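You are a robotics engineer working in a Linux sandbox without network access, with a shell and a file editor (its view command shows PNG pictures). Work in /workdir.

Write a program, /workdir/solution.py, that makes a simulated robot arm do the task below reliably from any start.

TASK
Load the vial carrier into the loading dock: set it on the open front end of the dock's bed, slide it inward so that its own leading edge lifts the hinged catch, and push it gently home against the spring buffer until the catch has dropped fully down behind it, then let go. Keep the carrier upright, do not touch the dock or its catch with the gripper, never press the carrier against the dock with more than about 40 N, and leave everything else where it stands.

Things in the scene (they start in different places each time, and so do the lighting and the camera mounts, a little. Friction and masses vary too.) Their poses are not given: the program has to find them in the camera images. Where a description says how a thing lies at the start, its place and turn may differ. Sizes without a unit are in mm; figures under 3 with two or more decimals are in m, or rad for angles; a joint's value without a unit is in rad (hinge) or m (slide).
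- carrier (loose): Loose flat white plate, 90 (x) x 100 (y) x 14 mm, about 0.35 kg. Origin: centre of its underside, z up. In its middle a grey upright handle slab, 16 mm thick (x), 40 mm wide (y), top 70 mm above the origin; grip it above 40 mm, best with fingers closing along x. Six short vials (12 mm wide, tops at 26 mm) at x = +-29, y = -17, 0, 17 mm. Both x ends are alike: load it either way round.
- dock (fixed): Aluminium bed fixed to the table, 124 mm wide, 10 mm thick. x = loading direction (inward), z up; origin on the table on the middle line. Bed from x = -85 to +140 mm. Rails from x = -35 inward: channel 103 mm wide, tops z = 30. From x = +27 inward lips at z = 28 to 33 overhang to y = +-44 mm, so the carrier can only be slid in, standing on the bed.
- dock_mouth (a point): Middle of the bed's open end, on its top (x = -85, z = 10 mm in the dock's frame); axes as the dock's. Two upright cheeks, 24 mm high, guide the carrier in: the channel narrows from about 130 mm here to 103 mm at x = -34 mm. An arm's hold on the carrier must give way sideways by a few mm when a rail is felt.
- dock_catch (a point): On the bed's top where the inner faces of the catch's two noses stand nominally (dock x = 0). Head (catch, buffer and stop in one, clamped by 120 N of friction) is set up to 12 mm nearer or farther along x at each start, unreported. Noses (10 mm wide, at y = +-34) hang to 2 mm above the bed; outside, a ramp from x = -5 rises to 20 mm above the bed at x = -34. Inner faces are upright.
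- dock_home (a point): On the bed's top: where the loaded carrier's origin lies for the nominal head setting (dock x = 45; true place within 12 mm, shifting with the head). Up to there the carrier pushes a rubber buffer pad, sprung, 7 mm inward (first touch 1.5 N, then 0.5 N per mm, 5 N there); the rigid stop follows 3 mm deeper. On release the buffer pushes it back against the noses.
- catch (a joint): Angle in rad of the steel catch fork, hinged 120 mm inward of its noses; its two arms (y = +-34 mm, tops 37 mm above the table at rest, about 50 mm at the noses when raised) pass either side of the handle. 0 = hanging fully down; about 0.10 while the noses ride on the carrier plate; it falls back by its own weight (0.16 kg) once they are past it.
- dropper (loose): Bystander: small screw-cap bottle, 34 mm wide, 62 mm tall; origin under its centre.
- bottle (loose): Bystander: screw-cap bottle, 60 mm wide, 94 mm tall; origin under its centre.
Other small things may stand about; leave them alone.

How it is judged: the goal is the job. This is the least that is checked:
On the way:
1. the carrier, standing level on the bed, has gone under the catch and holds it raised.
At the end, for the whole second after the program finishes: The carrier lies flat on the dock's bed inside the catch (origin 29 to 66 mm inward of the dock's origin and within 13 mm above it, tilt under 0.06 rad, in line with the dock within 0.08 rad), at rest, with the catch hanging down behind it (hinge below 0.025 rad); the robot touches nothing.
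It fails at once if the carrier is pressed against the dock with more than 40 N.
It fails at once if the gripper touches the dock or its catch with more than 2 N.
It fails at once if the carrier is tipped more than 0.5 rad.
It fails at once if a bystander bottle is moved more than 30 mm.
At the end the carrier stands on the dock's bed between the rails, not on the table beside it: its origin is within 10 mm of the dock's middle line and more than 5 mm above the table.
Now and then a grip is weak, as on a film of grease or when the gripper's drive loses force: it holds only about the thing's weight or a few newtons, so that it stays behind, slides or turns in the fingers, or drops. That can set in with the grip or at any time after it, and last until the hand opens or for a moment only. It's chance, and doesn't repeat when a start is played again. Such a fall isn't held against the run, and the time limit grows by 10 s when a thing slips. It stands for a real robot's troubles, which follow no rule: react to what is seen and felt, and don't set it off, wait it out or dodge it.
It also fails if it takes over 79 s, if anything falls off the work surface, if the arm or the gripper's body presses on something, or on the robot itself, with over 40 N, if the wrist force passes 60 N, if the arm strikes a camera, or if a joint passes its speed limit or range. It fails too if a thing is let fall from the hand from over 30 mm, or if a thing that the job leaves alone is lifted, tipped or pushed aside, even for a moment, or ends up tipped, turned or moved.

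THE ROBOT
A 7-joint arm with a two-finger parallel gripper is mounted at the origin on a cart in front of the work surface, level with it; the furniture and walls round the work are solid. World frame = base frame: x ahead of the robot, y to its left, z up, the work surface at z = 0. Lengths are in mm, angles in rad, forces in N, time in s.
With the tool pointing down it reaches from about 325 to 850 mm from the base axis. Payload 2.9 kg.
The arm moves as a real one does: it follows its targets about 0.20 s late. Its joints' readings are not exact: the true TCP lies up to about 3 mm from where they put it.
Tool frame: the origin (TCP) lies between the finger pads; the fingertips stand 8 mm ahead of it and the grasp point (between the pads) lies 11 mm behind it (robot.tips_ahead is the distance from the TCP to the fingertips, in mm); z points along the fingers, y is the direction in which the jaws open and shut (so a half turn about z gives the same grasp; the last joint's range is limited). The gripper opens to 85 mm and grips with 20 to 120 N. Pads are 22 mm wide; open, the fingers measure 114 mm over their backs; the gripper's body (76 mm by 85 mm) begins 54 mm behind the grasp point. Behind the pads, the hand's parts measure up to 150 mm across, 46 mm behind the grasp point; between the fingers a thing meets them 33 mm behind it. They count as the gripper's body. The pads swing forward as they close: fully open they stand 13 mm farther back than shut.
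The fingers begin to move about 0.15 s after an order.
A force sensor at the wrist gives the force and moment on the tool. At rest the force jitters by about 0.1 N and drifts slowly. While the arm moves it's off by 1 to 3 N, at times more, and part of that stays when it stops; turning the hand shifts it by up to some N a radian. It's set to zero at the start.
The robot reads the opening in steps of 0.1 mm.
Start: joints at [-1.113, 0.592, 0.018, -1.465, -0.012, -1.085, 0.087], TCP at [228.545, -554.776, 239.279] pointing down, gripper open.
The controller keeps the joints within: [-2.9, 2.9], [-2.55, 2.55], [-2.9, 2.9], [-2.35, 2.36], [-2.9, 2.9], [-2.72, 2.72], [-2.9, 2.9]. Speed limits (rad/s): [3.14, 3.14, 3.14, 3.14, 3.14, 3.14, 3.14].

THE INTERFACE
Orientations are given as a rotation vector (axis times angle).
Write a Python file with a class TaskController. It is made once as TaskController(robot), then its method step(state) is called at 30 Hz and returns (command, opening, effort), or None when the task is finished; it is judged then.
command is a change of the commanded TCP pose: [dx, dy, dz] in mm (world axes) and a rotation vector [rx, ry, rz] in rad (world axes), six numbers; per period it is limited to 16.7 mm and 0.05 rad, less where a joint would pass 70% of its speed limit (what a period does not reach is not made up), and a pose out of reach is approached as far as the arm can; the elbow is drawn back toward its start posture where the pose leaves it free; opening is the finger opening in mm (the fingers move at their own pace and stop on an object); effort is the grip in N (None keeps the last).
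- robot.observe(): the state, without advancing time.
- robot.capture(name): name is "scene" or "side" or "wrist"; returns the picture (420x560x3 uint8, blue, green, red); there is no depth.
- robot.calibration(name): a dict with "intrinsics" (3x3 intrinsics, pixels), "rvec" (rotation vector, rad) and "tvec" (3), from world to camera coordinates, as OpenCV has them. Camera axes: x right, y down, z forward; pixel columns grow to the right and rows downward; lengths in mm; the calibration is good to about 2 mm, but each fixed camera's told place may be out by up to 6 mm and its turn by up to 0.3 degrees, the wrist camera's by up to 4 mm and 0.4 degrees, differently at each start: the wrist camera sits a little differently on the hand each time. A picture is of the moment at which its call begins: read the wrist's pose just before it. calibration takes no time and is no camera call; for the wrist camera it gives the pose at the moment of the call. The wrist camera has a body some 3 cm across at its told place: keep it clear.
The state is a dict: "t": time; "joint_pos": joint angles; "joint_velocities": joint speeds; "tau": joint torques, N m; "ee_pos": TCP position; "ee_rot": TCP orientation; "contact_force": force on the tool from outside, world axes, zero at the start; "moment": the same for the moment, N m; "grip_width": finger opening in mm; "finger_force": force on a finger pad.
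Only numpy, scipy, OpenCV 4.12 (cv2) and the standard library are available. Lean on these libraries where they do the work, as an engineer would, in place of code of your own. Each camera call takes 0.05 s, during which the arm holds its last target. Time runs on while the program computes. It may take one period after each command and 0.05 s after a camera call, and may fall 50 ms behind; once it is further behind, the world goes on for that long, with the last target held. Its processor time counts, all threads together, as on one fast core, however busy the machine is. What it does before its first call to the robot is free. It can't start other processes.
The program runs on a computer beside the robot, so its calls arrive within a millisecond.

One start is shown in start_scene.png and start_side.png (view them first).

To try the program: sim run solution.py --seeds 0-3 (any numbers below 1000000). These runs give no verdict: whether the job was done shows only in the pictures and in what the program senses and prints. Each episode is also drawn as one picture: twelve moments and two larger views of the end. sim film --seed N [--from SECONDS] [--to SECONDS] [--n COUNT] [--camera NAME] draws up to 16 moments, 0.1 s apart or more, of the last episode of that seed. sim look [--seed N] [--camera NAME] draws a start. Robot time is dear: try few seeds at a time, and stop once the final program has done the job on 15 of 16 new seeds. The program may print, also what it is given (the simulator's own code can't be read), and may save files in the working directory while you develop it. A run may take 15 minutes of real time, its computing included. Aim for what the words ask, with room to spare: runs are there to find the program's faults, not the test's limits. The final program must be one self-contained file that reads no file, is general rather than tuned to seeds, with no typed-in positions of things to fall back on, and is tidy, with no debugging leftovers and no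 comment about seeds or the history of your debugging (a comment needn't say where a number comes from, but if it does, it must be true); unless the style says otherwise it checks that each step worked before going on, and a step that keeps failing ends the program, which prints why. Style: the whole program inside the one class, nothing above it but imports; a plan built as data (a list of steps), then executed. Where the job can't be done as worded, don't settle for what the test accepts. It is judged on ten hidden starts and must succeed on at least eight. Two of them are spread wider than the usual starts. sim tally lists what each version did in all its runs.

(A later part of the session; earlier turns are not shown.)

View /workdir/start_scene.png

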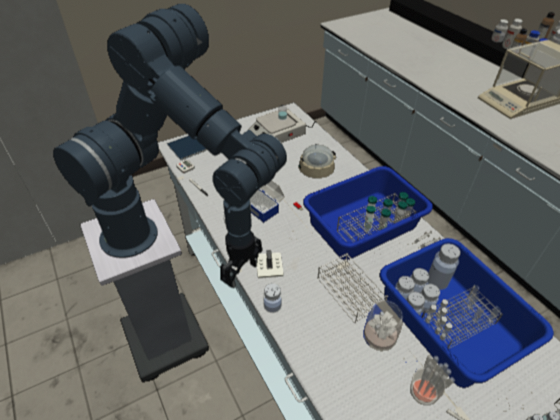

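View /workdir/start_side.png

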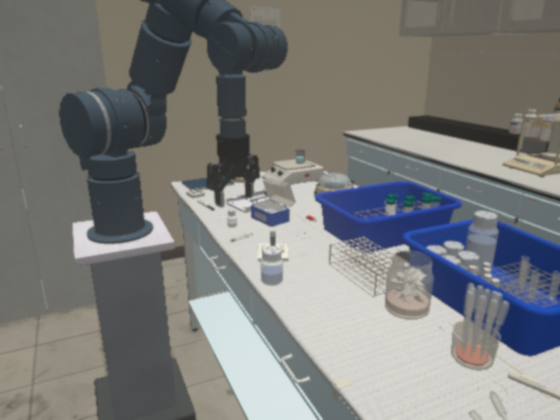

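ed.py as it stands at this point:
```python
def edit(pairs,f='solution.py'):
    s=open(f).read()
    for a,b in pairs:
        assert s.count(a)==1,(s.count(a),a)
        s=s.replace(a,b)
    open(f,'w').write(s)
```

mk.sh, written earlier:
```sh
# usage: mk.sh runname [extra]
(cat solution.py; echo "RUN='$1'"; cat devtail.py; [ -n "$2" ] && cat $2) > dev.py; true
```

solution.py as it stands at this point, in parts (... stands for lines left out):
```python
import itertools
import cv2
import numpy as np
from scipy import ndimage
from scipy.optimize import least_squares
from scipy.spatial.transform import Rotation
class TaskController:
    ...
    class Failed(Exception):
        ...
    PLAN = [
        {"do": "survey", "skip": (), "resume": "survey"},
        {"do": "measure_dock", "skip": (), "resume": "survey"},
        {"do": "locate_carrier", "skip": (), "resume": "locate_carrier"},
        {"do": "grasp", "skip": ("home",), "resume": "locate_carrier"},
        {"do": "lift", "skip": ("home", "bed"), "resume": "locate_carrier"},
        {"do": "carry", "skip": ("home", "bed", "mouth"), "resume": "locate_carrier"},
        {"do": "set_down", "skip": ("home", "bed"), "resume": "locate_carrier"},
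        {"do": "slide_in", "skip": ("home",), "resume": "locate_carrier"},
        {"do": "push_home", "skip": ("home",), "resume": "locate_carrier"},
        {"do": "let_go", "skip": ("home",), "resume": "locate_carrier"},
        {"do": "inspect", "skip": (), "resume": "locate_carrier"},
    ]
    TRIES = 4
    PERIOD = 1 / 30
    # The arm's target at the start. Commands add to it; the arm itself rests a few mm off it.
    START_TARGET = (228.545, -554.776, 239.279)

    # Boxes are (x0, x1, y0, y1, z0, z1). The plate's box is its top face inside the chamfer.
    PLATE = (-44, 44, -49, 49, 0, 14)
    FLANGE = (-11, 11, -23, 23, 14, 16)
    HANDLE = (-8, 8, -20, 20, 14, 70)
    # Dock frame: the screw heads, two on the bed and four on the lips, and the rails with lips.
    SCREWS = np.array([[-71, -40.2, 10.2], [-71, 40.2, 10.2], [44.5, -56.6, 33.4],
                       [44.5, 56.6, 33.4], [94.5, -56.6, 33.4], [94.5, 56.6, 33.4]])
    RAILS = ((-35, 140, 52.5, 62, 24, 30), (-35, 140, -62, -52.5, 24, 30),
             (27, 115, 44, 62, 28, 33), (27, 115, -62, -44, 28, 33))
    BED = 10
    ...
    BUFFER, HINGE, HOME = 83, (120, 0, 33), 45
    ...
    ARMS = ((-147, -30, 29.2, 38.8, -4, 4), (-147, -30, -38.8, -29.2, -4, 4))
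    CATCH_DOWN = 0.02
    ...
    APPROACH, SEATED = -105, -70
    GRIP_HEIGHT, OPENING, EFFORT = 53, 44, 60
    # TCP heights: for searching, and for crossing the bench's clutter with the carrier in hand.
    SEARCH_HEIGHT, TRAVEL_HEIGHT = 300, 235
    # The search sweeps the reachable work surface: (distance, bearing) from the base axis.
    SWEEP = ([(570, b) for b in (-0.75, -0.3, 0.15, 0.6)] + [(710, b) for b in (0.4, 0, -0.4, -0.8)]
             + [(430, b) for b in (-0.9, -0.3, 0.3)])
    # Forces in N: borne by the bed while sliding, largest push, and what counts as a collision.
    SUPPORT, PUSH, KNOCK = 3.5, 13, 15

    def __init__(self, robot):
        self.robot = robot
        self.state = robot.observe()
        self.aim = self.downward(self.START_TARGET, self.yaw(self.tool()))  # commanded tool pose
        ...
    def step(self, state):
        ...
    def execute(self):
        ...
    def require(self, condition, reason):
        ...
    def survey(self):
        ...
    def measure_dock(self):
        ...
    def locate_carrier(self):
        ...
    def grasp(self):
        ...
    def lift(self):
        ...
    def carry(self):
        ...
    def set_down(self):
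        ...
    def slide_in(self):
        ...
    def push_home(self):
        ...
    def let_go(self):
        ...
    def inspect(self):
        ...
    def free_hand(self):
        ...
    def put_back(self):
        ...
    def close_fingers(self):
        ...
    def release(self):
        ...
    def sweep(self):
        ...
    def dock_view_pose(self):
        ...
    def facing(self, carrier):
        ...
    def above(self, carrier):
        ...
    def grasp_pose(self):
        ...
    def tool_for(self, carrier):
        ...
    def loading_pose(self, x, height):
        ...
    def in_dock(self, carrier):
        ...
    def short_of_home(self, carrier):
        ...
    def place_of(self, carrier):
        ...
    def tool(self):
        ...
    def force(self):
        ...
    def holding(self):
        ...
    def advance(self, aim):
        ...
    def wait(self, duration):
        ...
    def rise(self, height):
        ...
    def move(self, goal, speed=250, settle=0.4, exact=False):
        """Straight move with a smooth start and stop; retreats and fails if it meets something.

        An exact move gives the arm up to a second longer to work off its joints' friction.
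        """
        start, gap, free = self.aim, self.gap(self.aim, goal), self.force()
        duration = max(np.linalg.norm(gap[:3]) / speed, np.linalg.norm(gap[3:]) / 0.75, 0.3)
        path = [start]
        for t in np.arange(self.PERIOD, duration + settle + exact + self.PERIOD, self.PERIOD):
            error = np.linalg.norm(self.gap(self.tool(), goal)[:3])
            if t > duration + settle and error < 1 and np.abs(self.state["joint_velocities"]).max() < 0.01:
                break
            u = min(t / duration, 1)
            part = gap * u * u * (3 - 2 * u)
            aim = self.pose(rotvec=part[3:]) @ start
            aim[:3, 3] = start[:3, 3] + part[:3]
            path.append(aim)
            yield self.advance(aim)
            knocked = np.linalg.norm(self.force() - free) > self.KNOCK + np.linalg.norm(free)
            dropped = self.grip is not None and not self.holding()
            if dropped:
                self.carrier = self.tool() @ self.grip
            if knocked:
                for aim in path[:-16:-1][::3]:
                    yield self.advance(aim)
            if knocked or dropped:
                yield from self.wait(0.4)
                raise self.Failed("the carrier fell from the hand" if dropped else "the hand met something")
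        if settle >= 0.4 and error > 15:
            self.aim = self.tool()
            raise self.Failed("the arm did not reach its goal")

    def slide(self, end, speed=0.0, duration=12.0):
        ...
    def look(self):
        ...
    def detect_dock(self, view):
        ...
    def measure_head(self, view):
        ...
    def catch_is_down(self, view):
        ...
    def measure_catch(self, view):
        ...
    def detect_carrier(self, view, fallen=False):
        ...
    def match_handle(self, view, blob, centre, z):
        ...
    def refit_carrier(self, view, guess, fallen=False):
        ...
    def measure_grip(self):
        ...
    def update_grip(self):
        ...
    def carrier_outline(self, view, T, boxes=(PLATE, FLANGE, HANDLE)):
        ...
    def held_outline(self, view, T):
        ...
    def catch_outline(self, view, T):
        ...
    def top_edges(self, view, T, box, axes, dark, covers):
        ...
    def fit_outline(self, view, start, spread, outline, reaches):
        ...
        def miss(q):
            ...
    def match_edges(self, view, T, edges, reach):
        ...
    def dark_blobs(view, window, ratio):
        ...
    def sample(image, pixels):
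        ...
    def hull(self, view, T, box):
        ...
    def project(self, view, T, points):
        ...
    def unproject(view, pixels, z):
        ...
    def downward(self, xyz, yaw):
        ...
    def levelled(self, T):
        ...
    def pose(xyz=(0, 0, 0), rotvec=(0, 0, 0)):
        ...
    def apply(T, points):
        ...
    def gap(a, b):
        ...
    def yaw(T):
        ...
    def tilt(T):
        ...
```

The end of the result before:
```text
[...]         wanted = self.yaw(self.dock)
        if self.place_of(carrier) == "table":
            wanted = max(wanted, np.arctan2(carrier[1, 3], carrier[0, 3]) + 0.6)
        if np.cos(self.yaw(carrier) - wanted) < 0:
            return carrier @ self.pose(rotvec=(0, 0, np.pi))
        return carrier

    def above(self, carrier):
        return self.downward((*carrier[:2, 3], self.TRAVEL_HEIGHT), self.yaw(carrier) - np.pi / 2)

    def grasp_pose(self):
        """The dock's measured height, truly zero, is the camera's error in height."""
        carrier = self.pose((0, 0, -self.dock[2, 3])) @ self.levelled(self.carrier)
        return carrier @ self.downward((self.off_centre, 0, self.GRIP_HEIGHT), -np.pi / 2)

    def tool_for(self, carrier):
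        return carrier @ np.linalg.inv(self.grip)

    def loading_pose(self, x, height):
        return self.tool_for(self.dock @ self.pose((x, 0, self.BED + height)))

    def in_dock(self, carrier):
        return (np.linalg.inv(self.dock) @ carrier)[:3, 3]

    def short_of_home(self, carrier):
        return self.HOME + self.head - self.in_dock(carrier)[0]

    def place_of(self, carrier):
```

```bash
cd /workdir; cat > e5.py <<'E'
from ed import edit
edit([
("for aim in path[:-16:-1][::3]:","for aim in reversed(path[-14:-1]):"),
("# Forces in N: borne by the bed while sliding, largest push, and what counts as a collision.","# Forces in N: the carrier's weight (left to the bed while sliding), largest push, a collision."),
("inside the chamfer.","inside the rounded edges."),
])
E
python3 e5.py; sim run solution.py --seeds 100-103
```

```text
seed 100: ran (39.93 s, 0.05 s of it while the program computed)
  peaks (forces smoothed over 0.04 s; joint_speed as a share of its limit): {'wrist_N': 8.01, 'joint_speed': 0.32}
  printed:
    38.6 s: the carrier is loaded and the catch is down
seed 101: ran (39.12 s, 0.1 s of it while the program computed)
  peaks (forces smoothed over 0.04 s; joint_speed as a share of its limit): {'wrist_N': 7.76, 'joint_speed': 0.34}
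  printed:
    37.8 s: the carrier is loaded and the catch is down
seed 102: ran (39.72 s, 0.07 s of it while the program computed)
  peaks (forces smoothed over 0.04 s; joint_speed as a share of its limit): {'wrist_N': 7.83, 'joint_speed': 0.32}
  printed:
    38.4 s: the carrier is loaded and the catch is down
seed 103: ran (48.28 s, 0.09 s of it while the program computed)
  peaks (forces smoothed over 0.04 s; joint_speed as a share of its limit): {'wrist_N': 13.01, 'joint_speed': 0.52}
  printed:
    15.7 s: lift failed: the grip is slipping
    46.9 s: the carrier is loaded and the catch is down
seed 100 drawn, picture: /workdir/pics/film_21_100.png
seed 101 drawn, picture: /workdir/pics/film_21_101.png
seed 102 drawn, picture: /workdir/pics/film_21_102.png
seed 103 drawn, picture: /workdir/pics/film_21_103.png
4 run
```

View /workdir/pics/film_21_103.png

```bash
cd /workdir; sim film --seed 100 --from 21 --to 38 --n 16 --camera wrist
```

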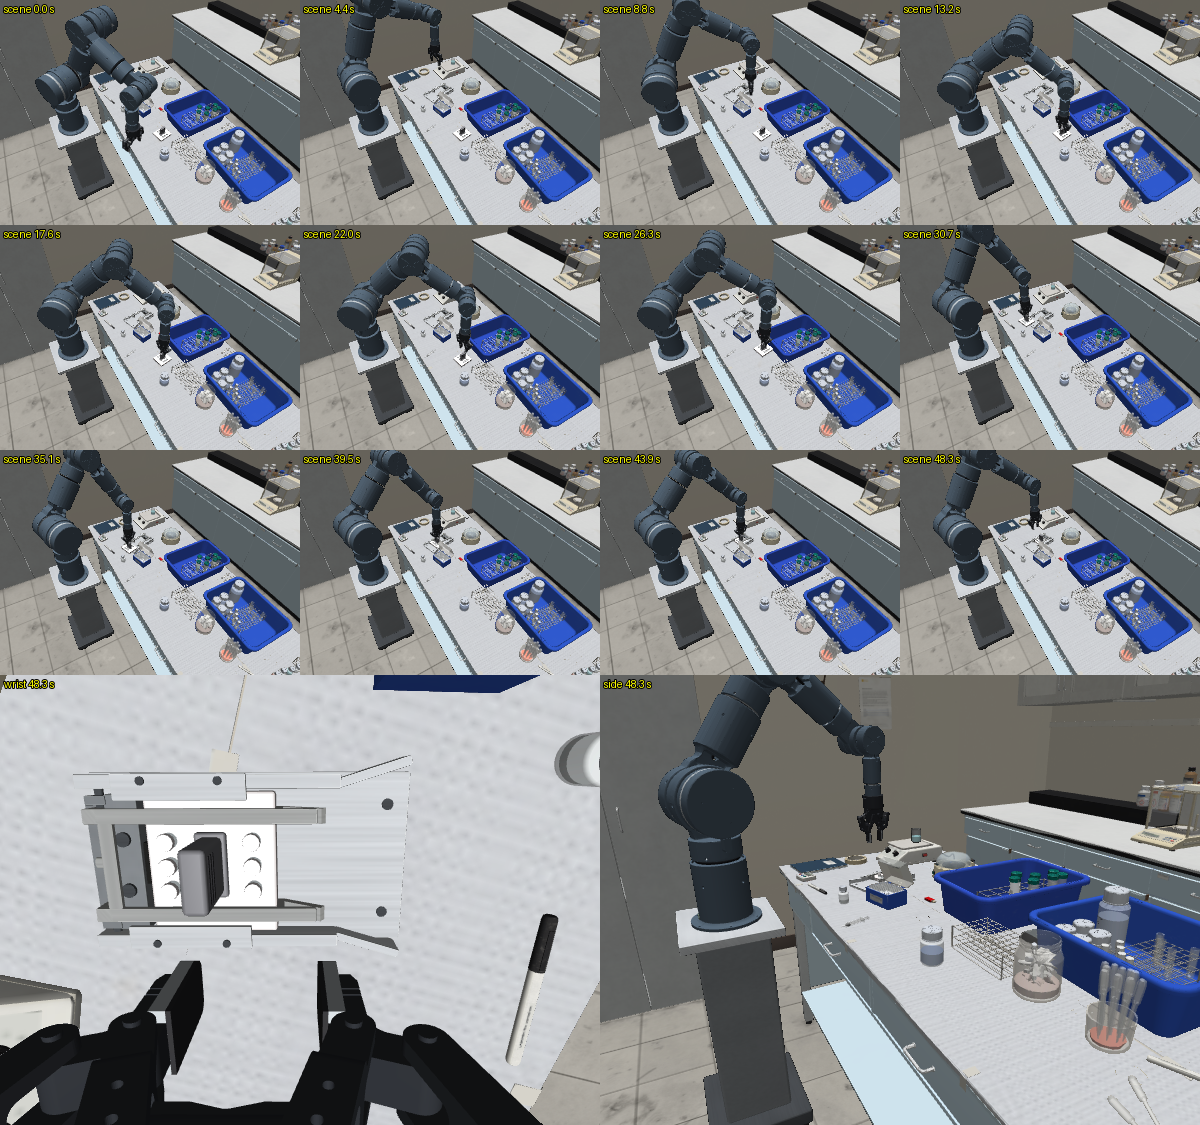

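```text
picture: /workdir/pics/part_1_100.png
```

View /workdir/pics/part_1_100.png

```bash
cd /workdir; sim run solution.py --seeds 104-109
```

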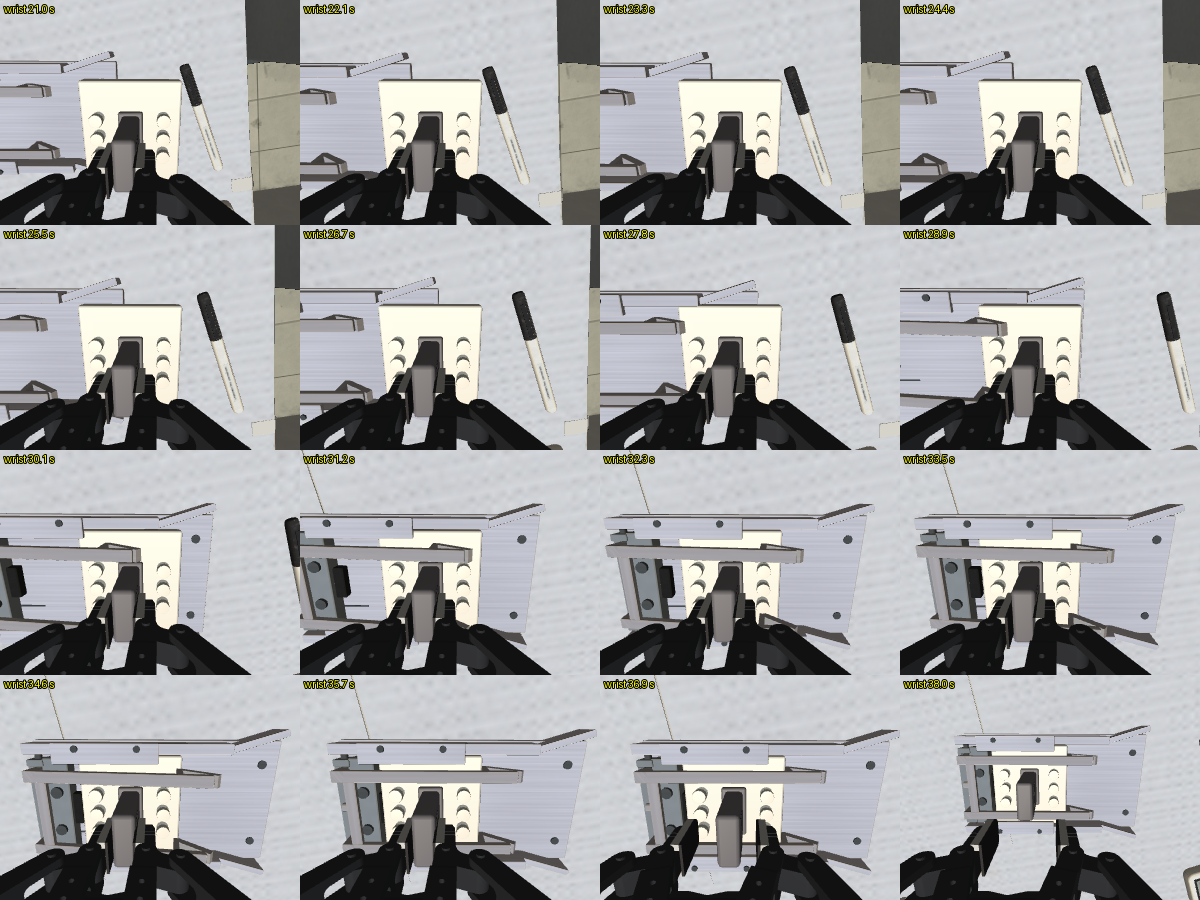

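```text
seed 104: ran (39.44 s, 0.09 s of it while the program computed)
  peaks (forces smoothed over 0.04 s; joint_speed as a share of its limit): {'wrist_N': 23.5, 'joint_speed': 0.35}
  printed:
    38.1 s: the carrier is loaded and the catch is down
seed 105: ran (36.8 s, 0.07 s of it while the program computed)
  peaks (forces smoothed over 0.04 s; joint_speed as a share of its limit): {'wrist_N': 8.22, 'joint_speed': 0.47}
  printed:
    35.5 s: the carrier is loaded and the catch is down
seed 106: ran (39.38 s, 0.1 s of it while the program computed)
  peaks (forces smoothed over 0.04 s; joint_speed as a share of its limit): {'wrist_N': 12.64, 'joint_speed': 0.33}
  printed:
    38.0 s: the carrier is loaded and the catch is down
seed 107: ran (37.83 s, 0.08 s of it while the program computed)
  peaks (forces smoothed over 0.04 s; joint_speed as a share of its limit): {'wrist_N': 9.09, 'joint_speed': 0.47}
  printed:
    36.5 s: the carrier is loaded and the catch is down
seed 108: ran (48.26 s, 0.07 s of it while the program computed)
  peaks (forces smoothed over 0.04 s; joint_speed as a share of its limit): {'wrist_N': 8.27, 'joint_speed': 0.47}
  printed:
    14.2 s: carry failed: the grip is slipping
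    46.9 s: the carrier is loaded and the catch is down
seed 109: ran (34.51 s, 0.11 s of it while the program computed)
  peaks (forces smoothed over 0.04 s; joint_speed as a share of its limit): {'wrist_N': 7.92, 'joint_speed': 0.47}
  printed:
    33.2 s: the carrier is loaded and the catch is down
seed 104 drawn, picture: /workdir/pics/film_27_104.png
seed 105 drawn, picture: /workdir/pics/film_27_105.png
seed 106 drawn, picture: /workdir/pics/film_27_106.png
seed 107 drawn, picture: /workdir/pics/film_27_107.png
seed 108 drawn, picture: /workdir/pics/film_27_108.png
seed 109 drawn, picture: /workdir/pics/film_27_109.png
6 run
```

```bash
cd /workdir; sim run solution.py --seeds 110-115; python3 - <<'E'
import cv2,glob,numpy as np
F=sorted([f for f in glob.glob('pics/film_*_1??.png')],key=lambda f:f[-7:])
o=[]
for f in F:
    i=cv2.imread(f)[675:,:600].copy(); cv2.putText(i,f[-7:-4],(500,30),0,1,(0,0,255),2); o.append(cv2.resize(i,(480,360)))
cv2.imwrite('m.png',np.vstack([np.hstack(o[i:i+4]) for i in range(0,16,4)]))
E
```

View /workdir/m.png

```text
seed 110: ran (38.69 s, 0.07 s of it while the program computed)
  peaks (forces smoothed over 0.04 s; joint_speed as a share of its limit): {'wrist_N': 7.01, 'joint_speed': 0.34}
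  printed:
    37.3 s: the carrier is loaded and the catch is down
seed 111: ran (36.6 s, 0.13 s of it while the program computed)
  peaks (forces smoothed over 0.04 s; joint_speed as a share of its limit): {'wrist_N': 7.62, 'joint_speed': 0.45}
  printed:
    35.2 s: the carrier is loaded and the catch is down
seed 112: ran (37.86 s, 0.07 s of it while the program computed)
  peaks (forces smoothed over 0.04 s; joint_speed as a share of its limit): {'wrist_N': 7.52, 'joint_speed': 0.54}
  printed:
    36.5 s: the carrier is loaded and the catch is down
seed 113: ran (37.49 s, 0.07 s of it while the program computed)
  peaks (forces smoothed over 0.04 s; joint_speed as a share of its limit): {'wrist_N': 16.31, 'joint_speed': 0.36}
  printed:
    36.1 s: the carrier is loaded and the catch is down
seed 114: ran (37.4 s)
  peaks (forces smoothed over 0.04 s; joint_speed as a share of its limit): {'wrist_N': 7.96, 'joint_speed': 0.48}
  printed:
    36.0 s: the carrier is loaded and the catch is down
seed 115: ran (37.95 s)
  peaks (forces smoothed over 0.04 s; joint_speed as a share of its limit): {'wrist_N': 8.0, 'joint_speed': 0.56}
  printed:
    36.6 s: the carrier is loaded and the catch is down
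seed 110 drawn, picture: /workdir/pics/film_33_110.png
seed 111 drawn, picture: /workdir/pics/film_33_111.png
seed 112 drawn, picture: /workdir/pics/film_33_112.png
seed 113 drawn, picture: /workdir/pics/film_33_113.png
seed 114 drawn, picture: /workdir/pics/film_33_114.png
seed 115 drawn, picture: /workdir/pics/film_33_115.png
6 run
```

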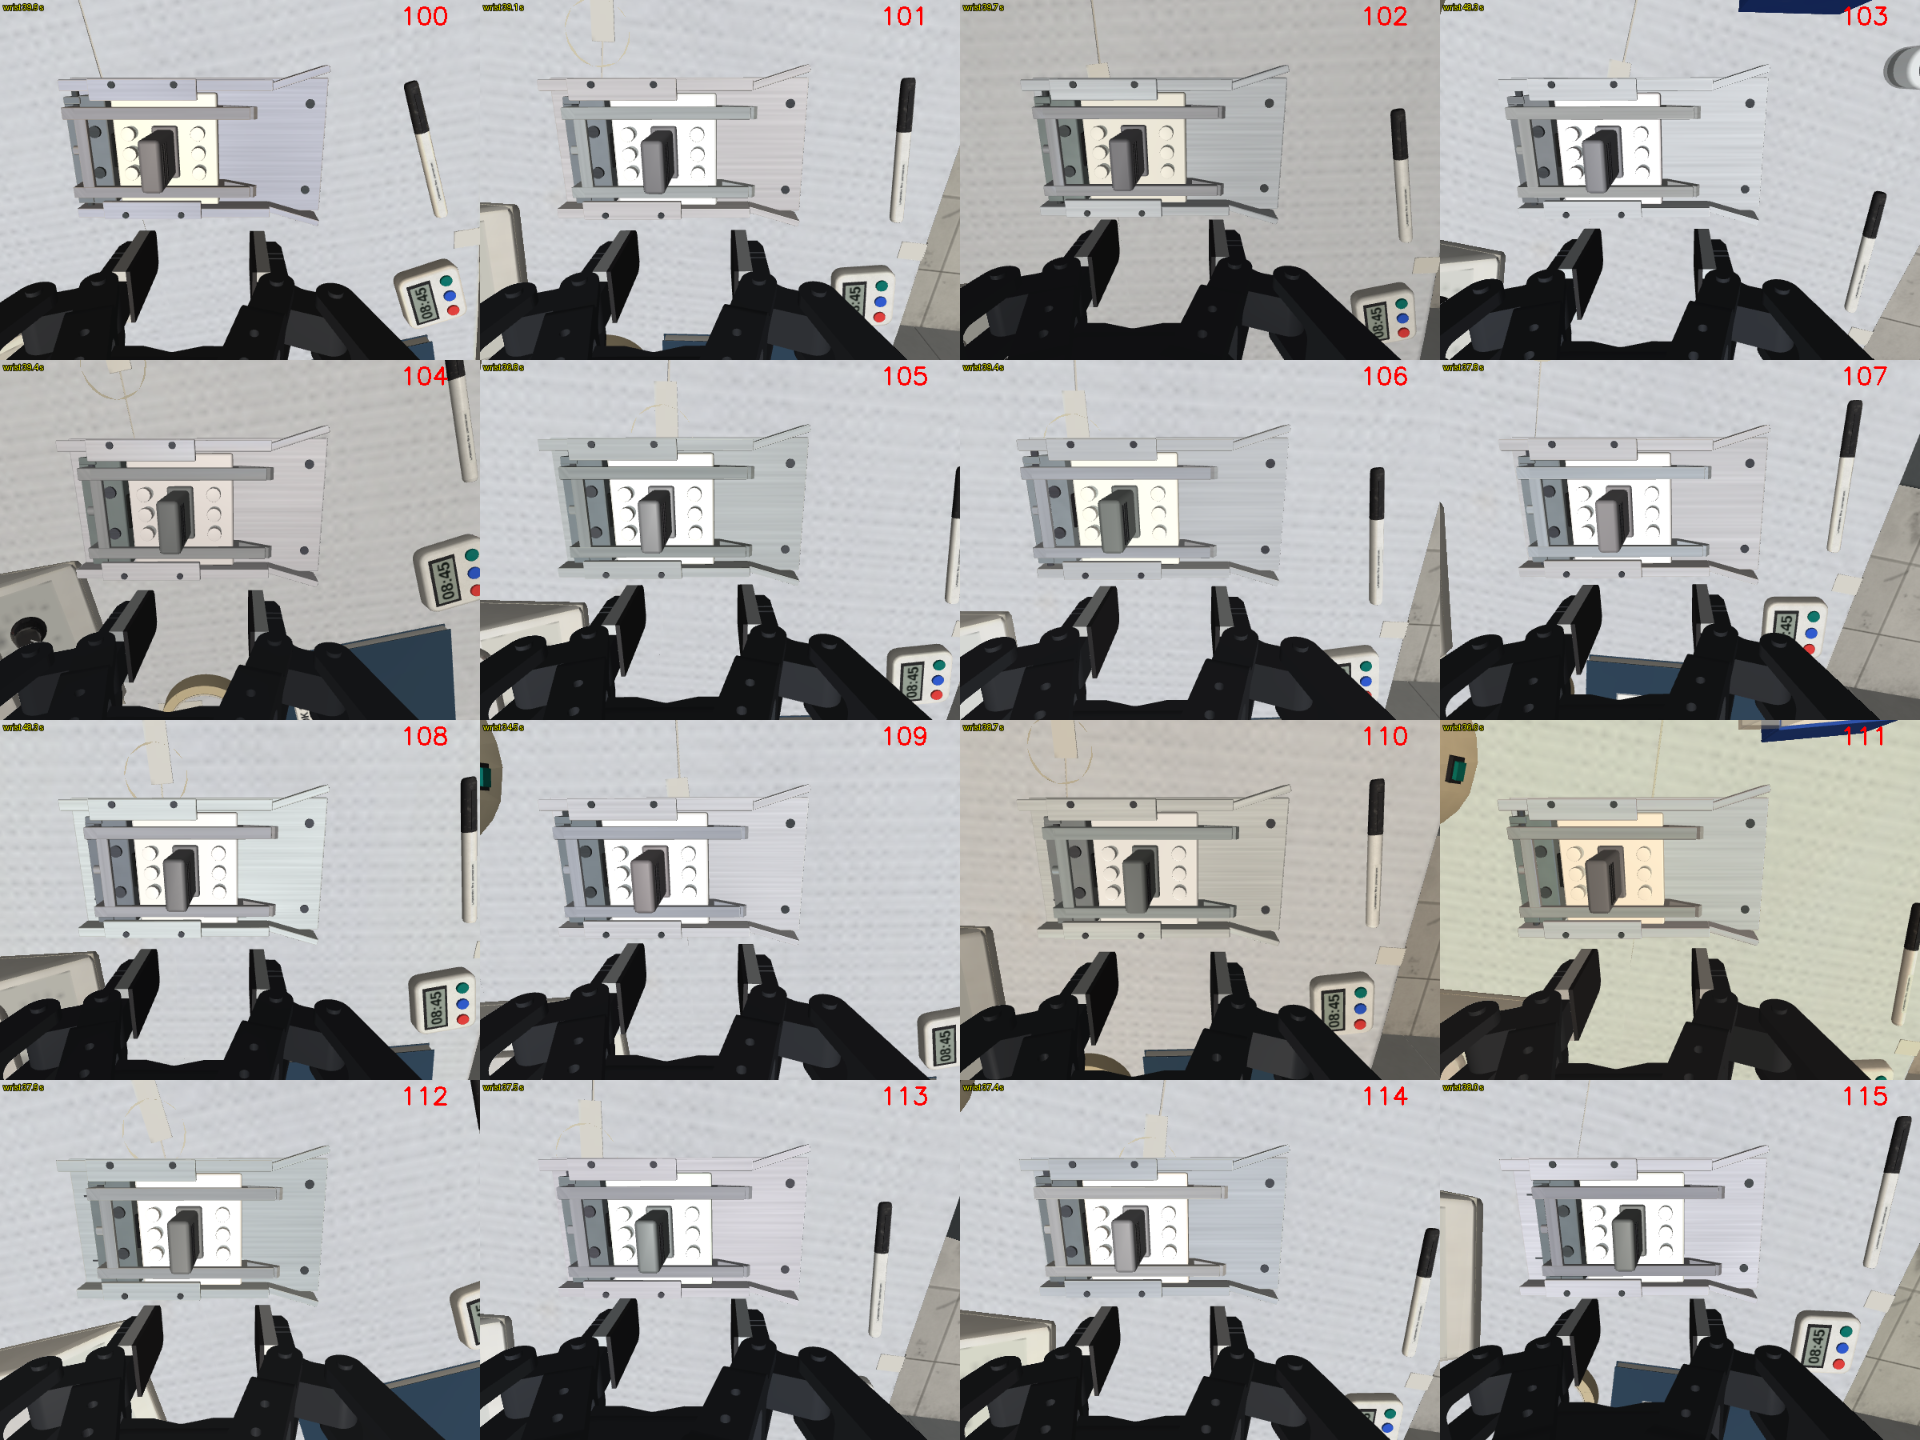

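```bash
cd /workdir; sim film --seed 104 --from 13 --to 38 --n 16 --camera wrist; sim tally; mkdir -p dev_files; mv a?.py e?.py t*.py p?.py pl.py u.py vis.py off.py ed.py inj.py dev.py devtail.py mk.sh m.png m2.png d dev_files/; rm -rf __pycache__; ls; awk 'length>110' solution.py | wc -l
```

View /workdir/pics/part_2_104.png

```text
picture: /workdir/pics/part_2_104.png
version 1, p0.py: 1 runs, on seeds 0; peak wrist force 0 N, highest fall 0 mm, largest shift of a thing to be left alone 0 mm
version 2, p1.py: 4 runs, on seeds 0-3; peak wrist force 2 N, highest fall 0 mm, largest shift of a thing to be left alone 0 mm
version 3, p2.py: 2 runs, on seeds 1-2; peak wrist force 61 N, highest fall 0 mm, largest shift of a thing to be left alone 0 mm
version 4, dev.py: 2 runs, on seeds 1-2; peak wrist force 63 N, highest fall 0 mm, largest shift of a thing to be left alone 0 mm
version 5, dev.py: 4 runs, on seeds 2-5; peak wrist force 18 N, highest fall 0 mm, largest shift of a thing to be left alone 0 mm
version 6, dev.py: 4 runs, on seeds 2-5; peak wrist force 18 N, highest fall 120 mm, largest shift of a thing to be left alone 0 mm
version 7, solution.py as it stands: 16 runs, on seeds 100-115; peak wrist force 24 N, highest fall 0 mm, largest shift of a thing to be left alone 0 mm
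dev_files
pics
solution.py
start_scene.png
start_side.png
0
mv: cannot stat 'pl.py': No such file or directory
mv: cannot stat 'ed.py': No such file or directory
```

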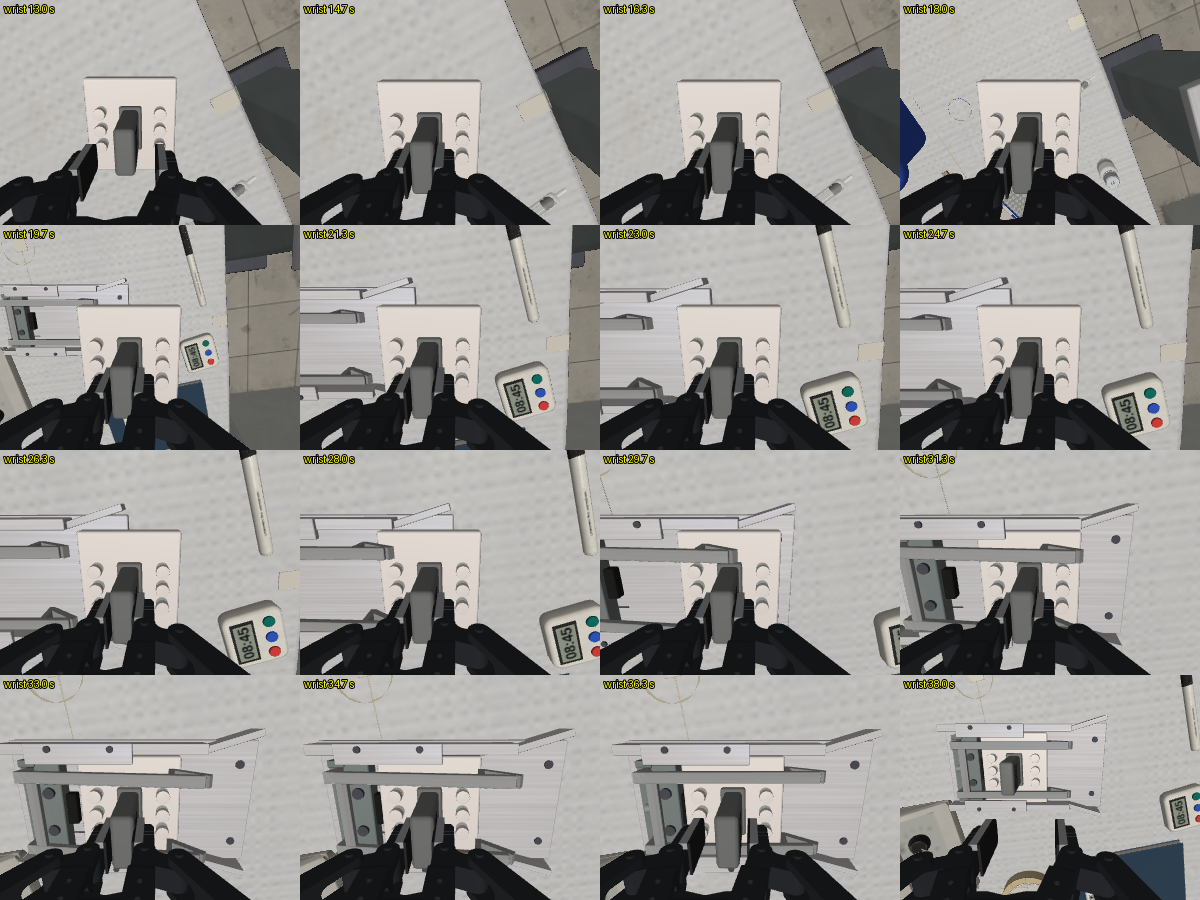

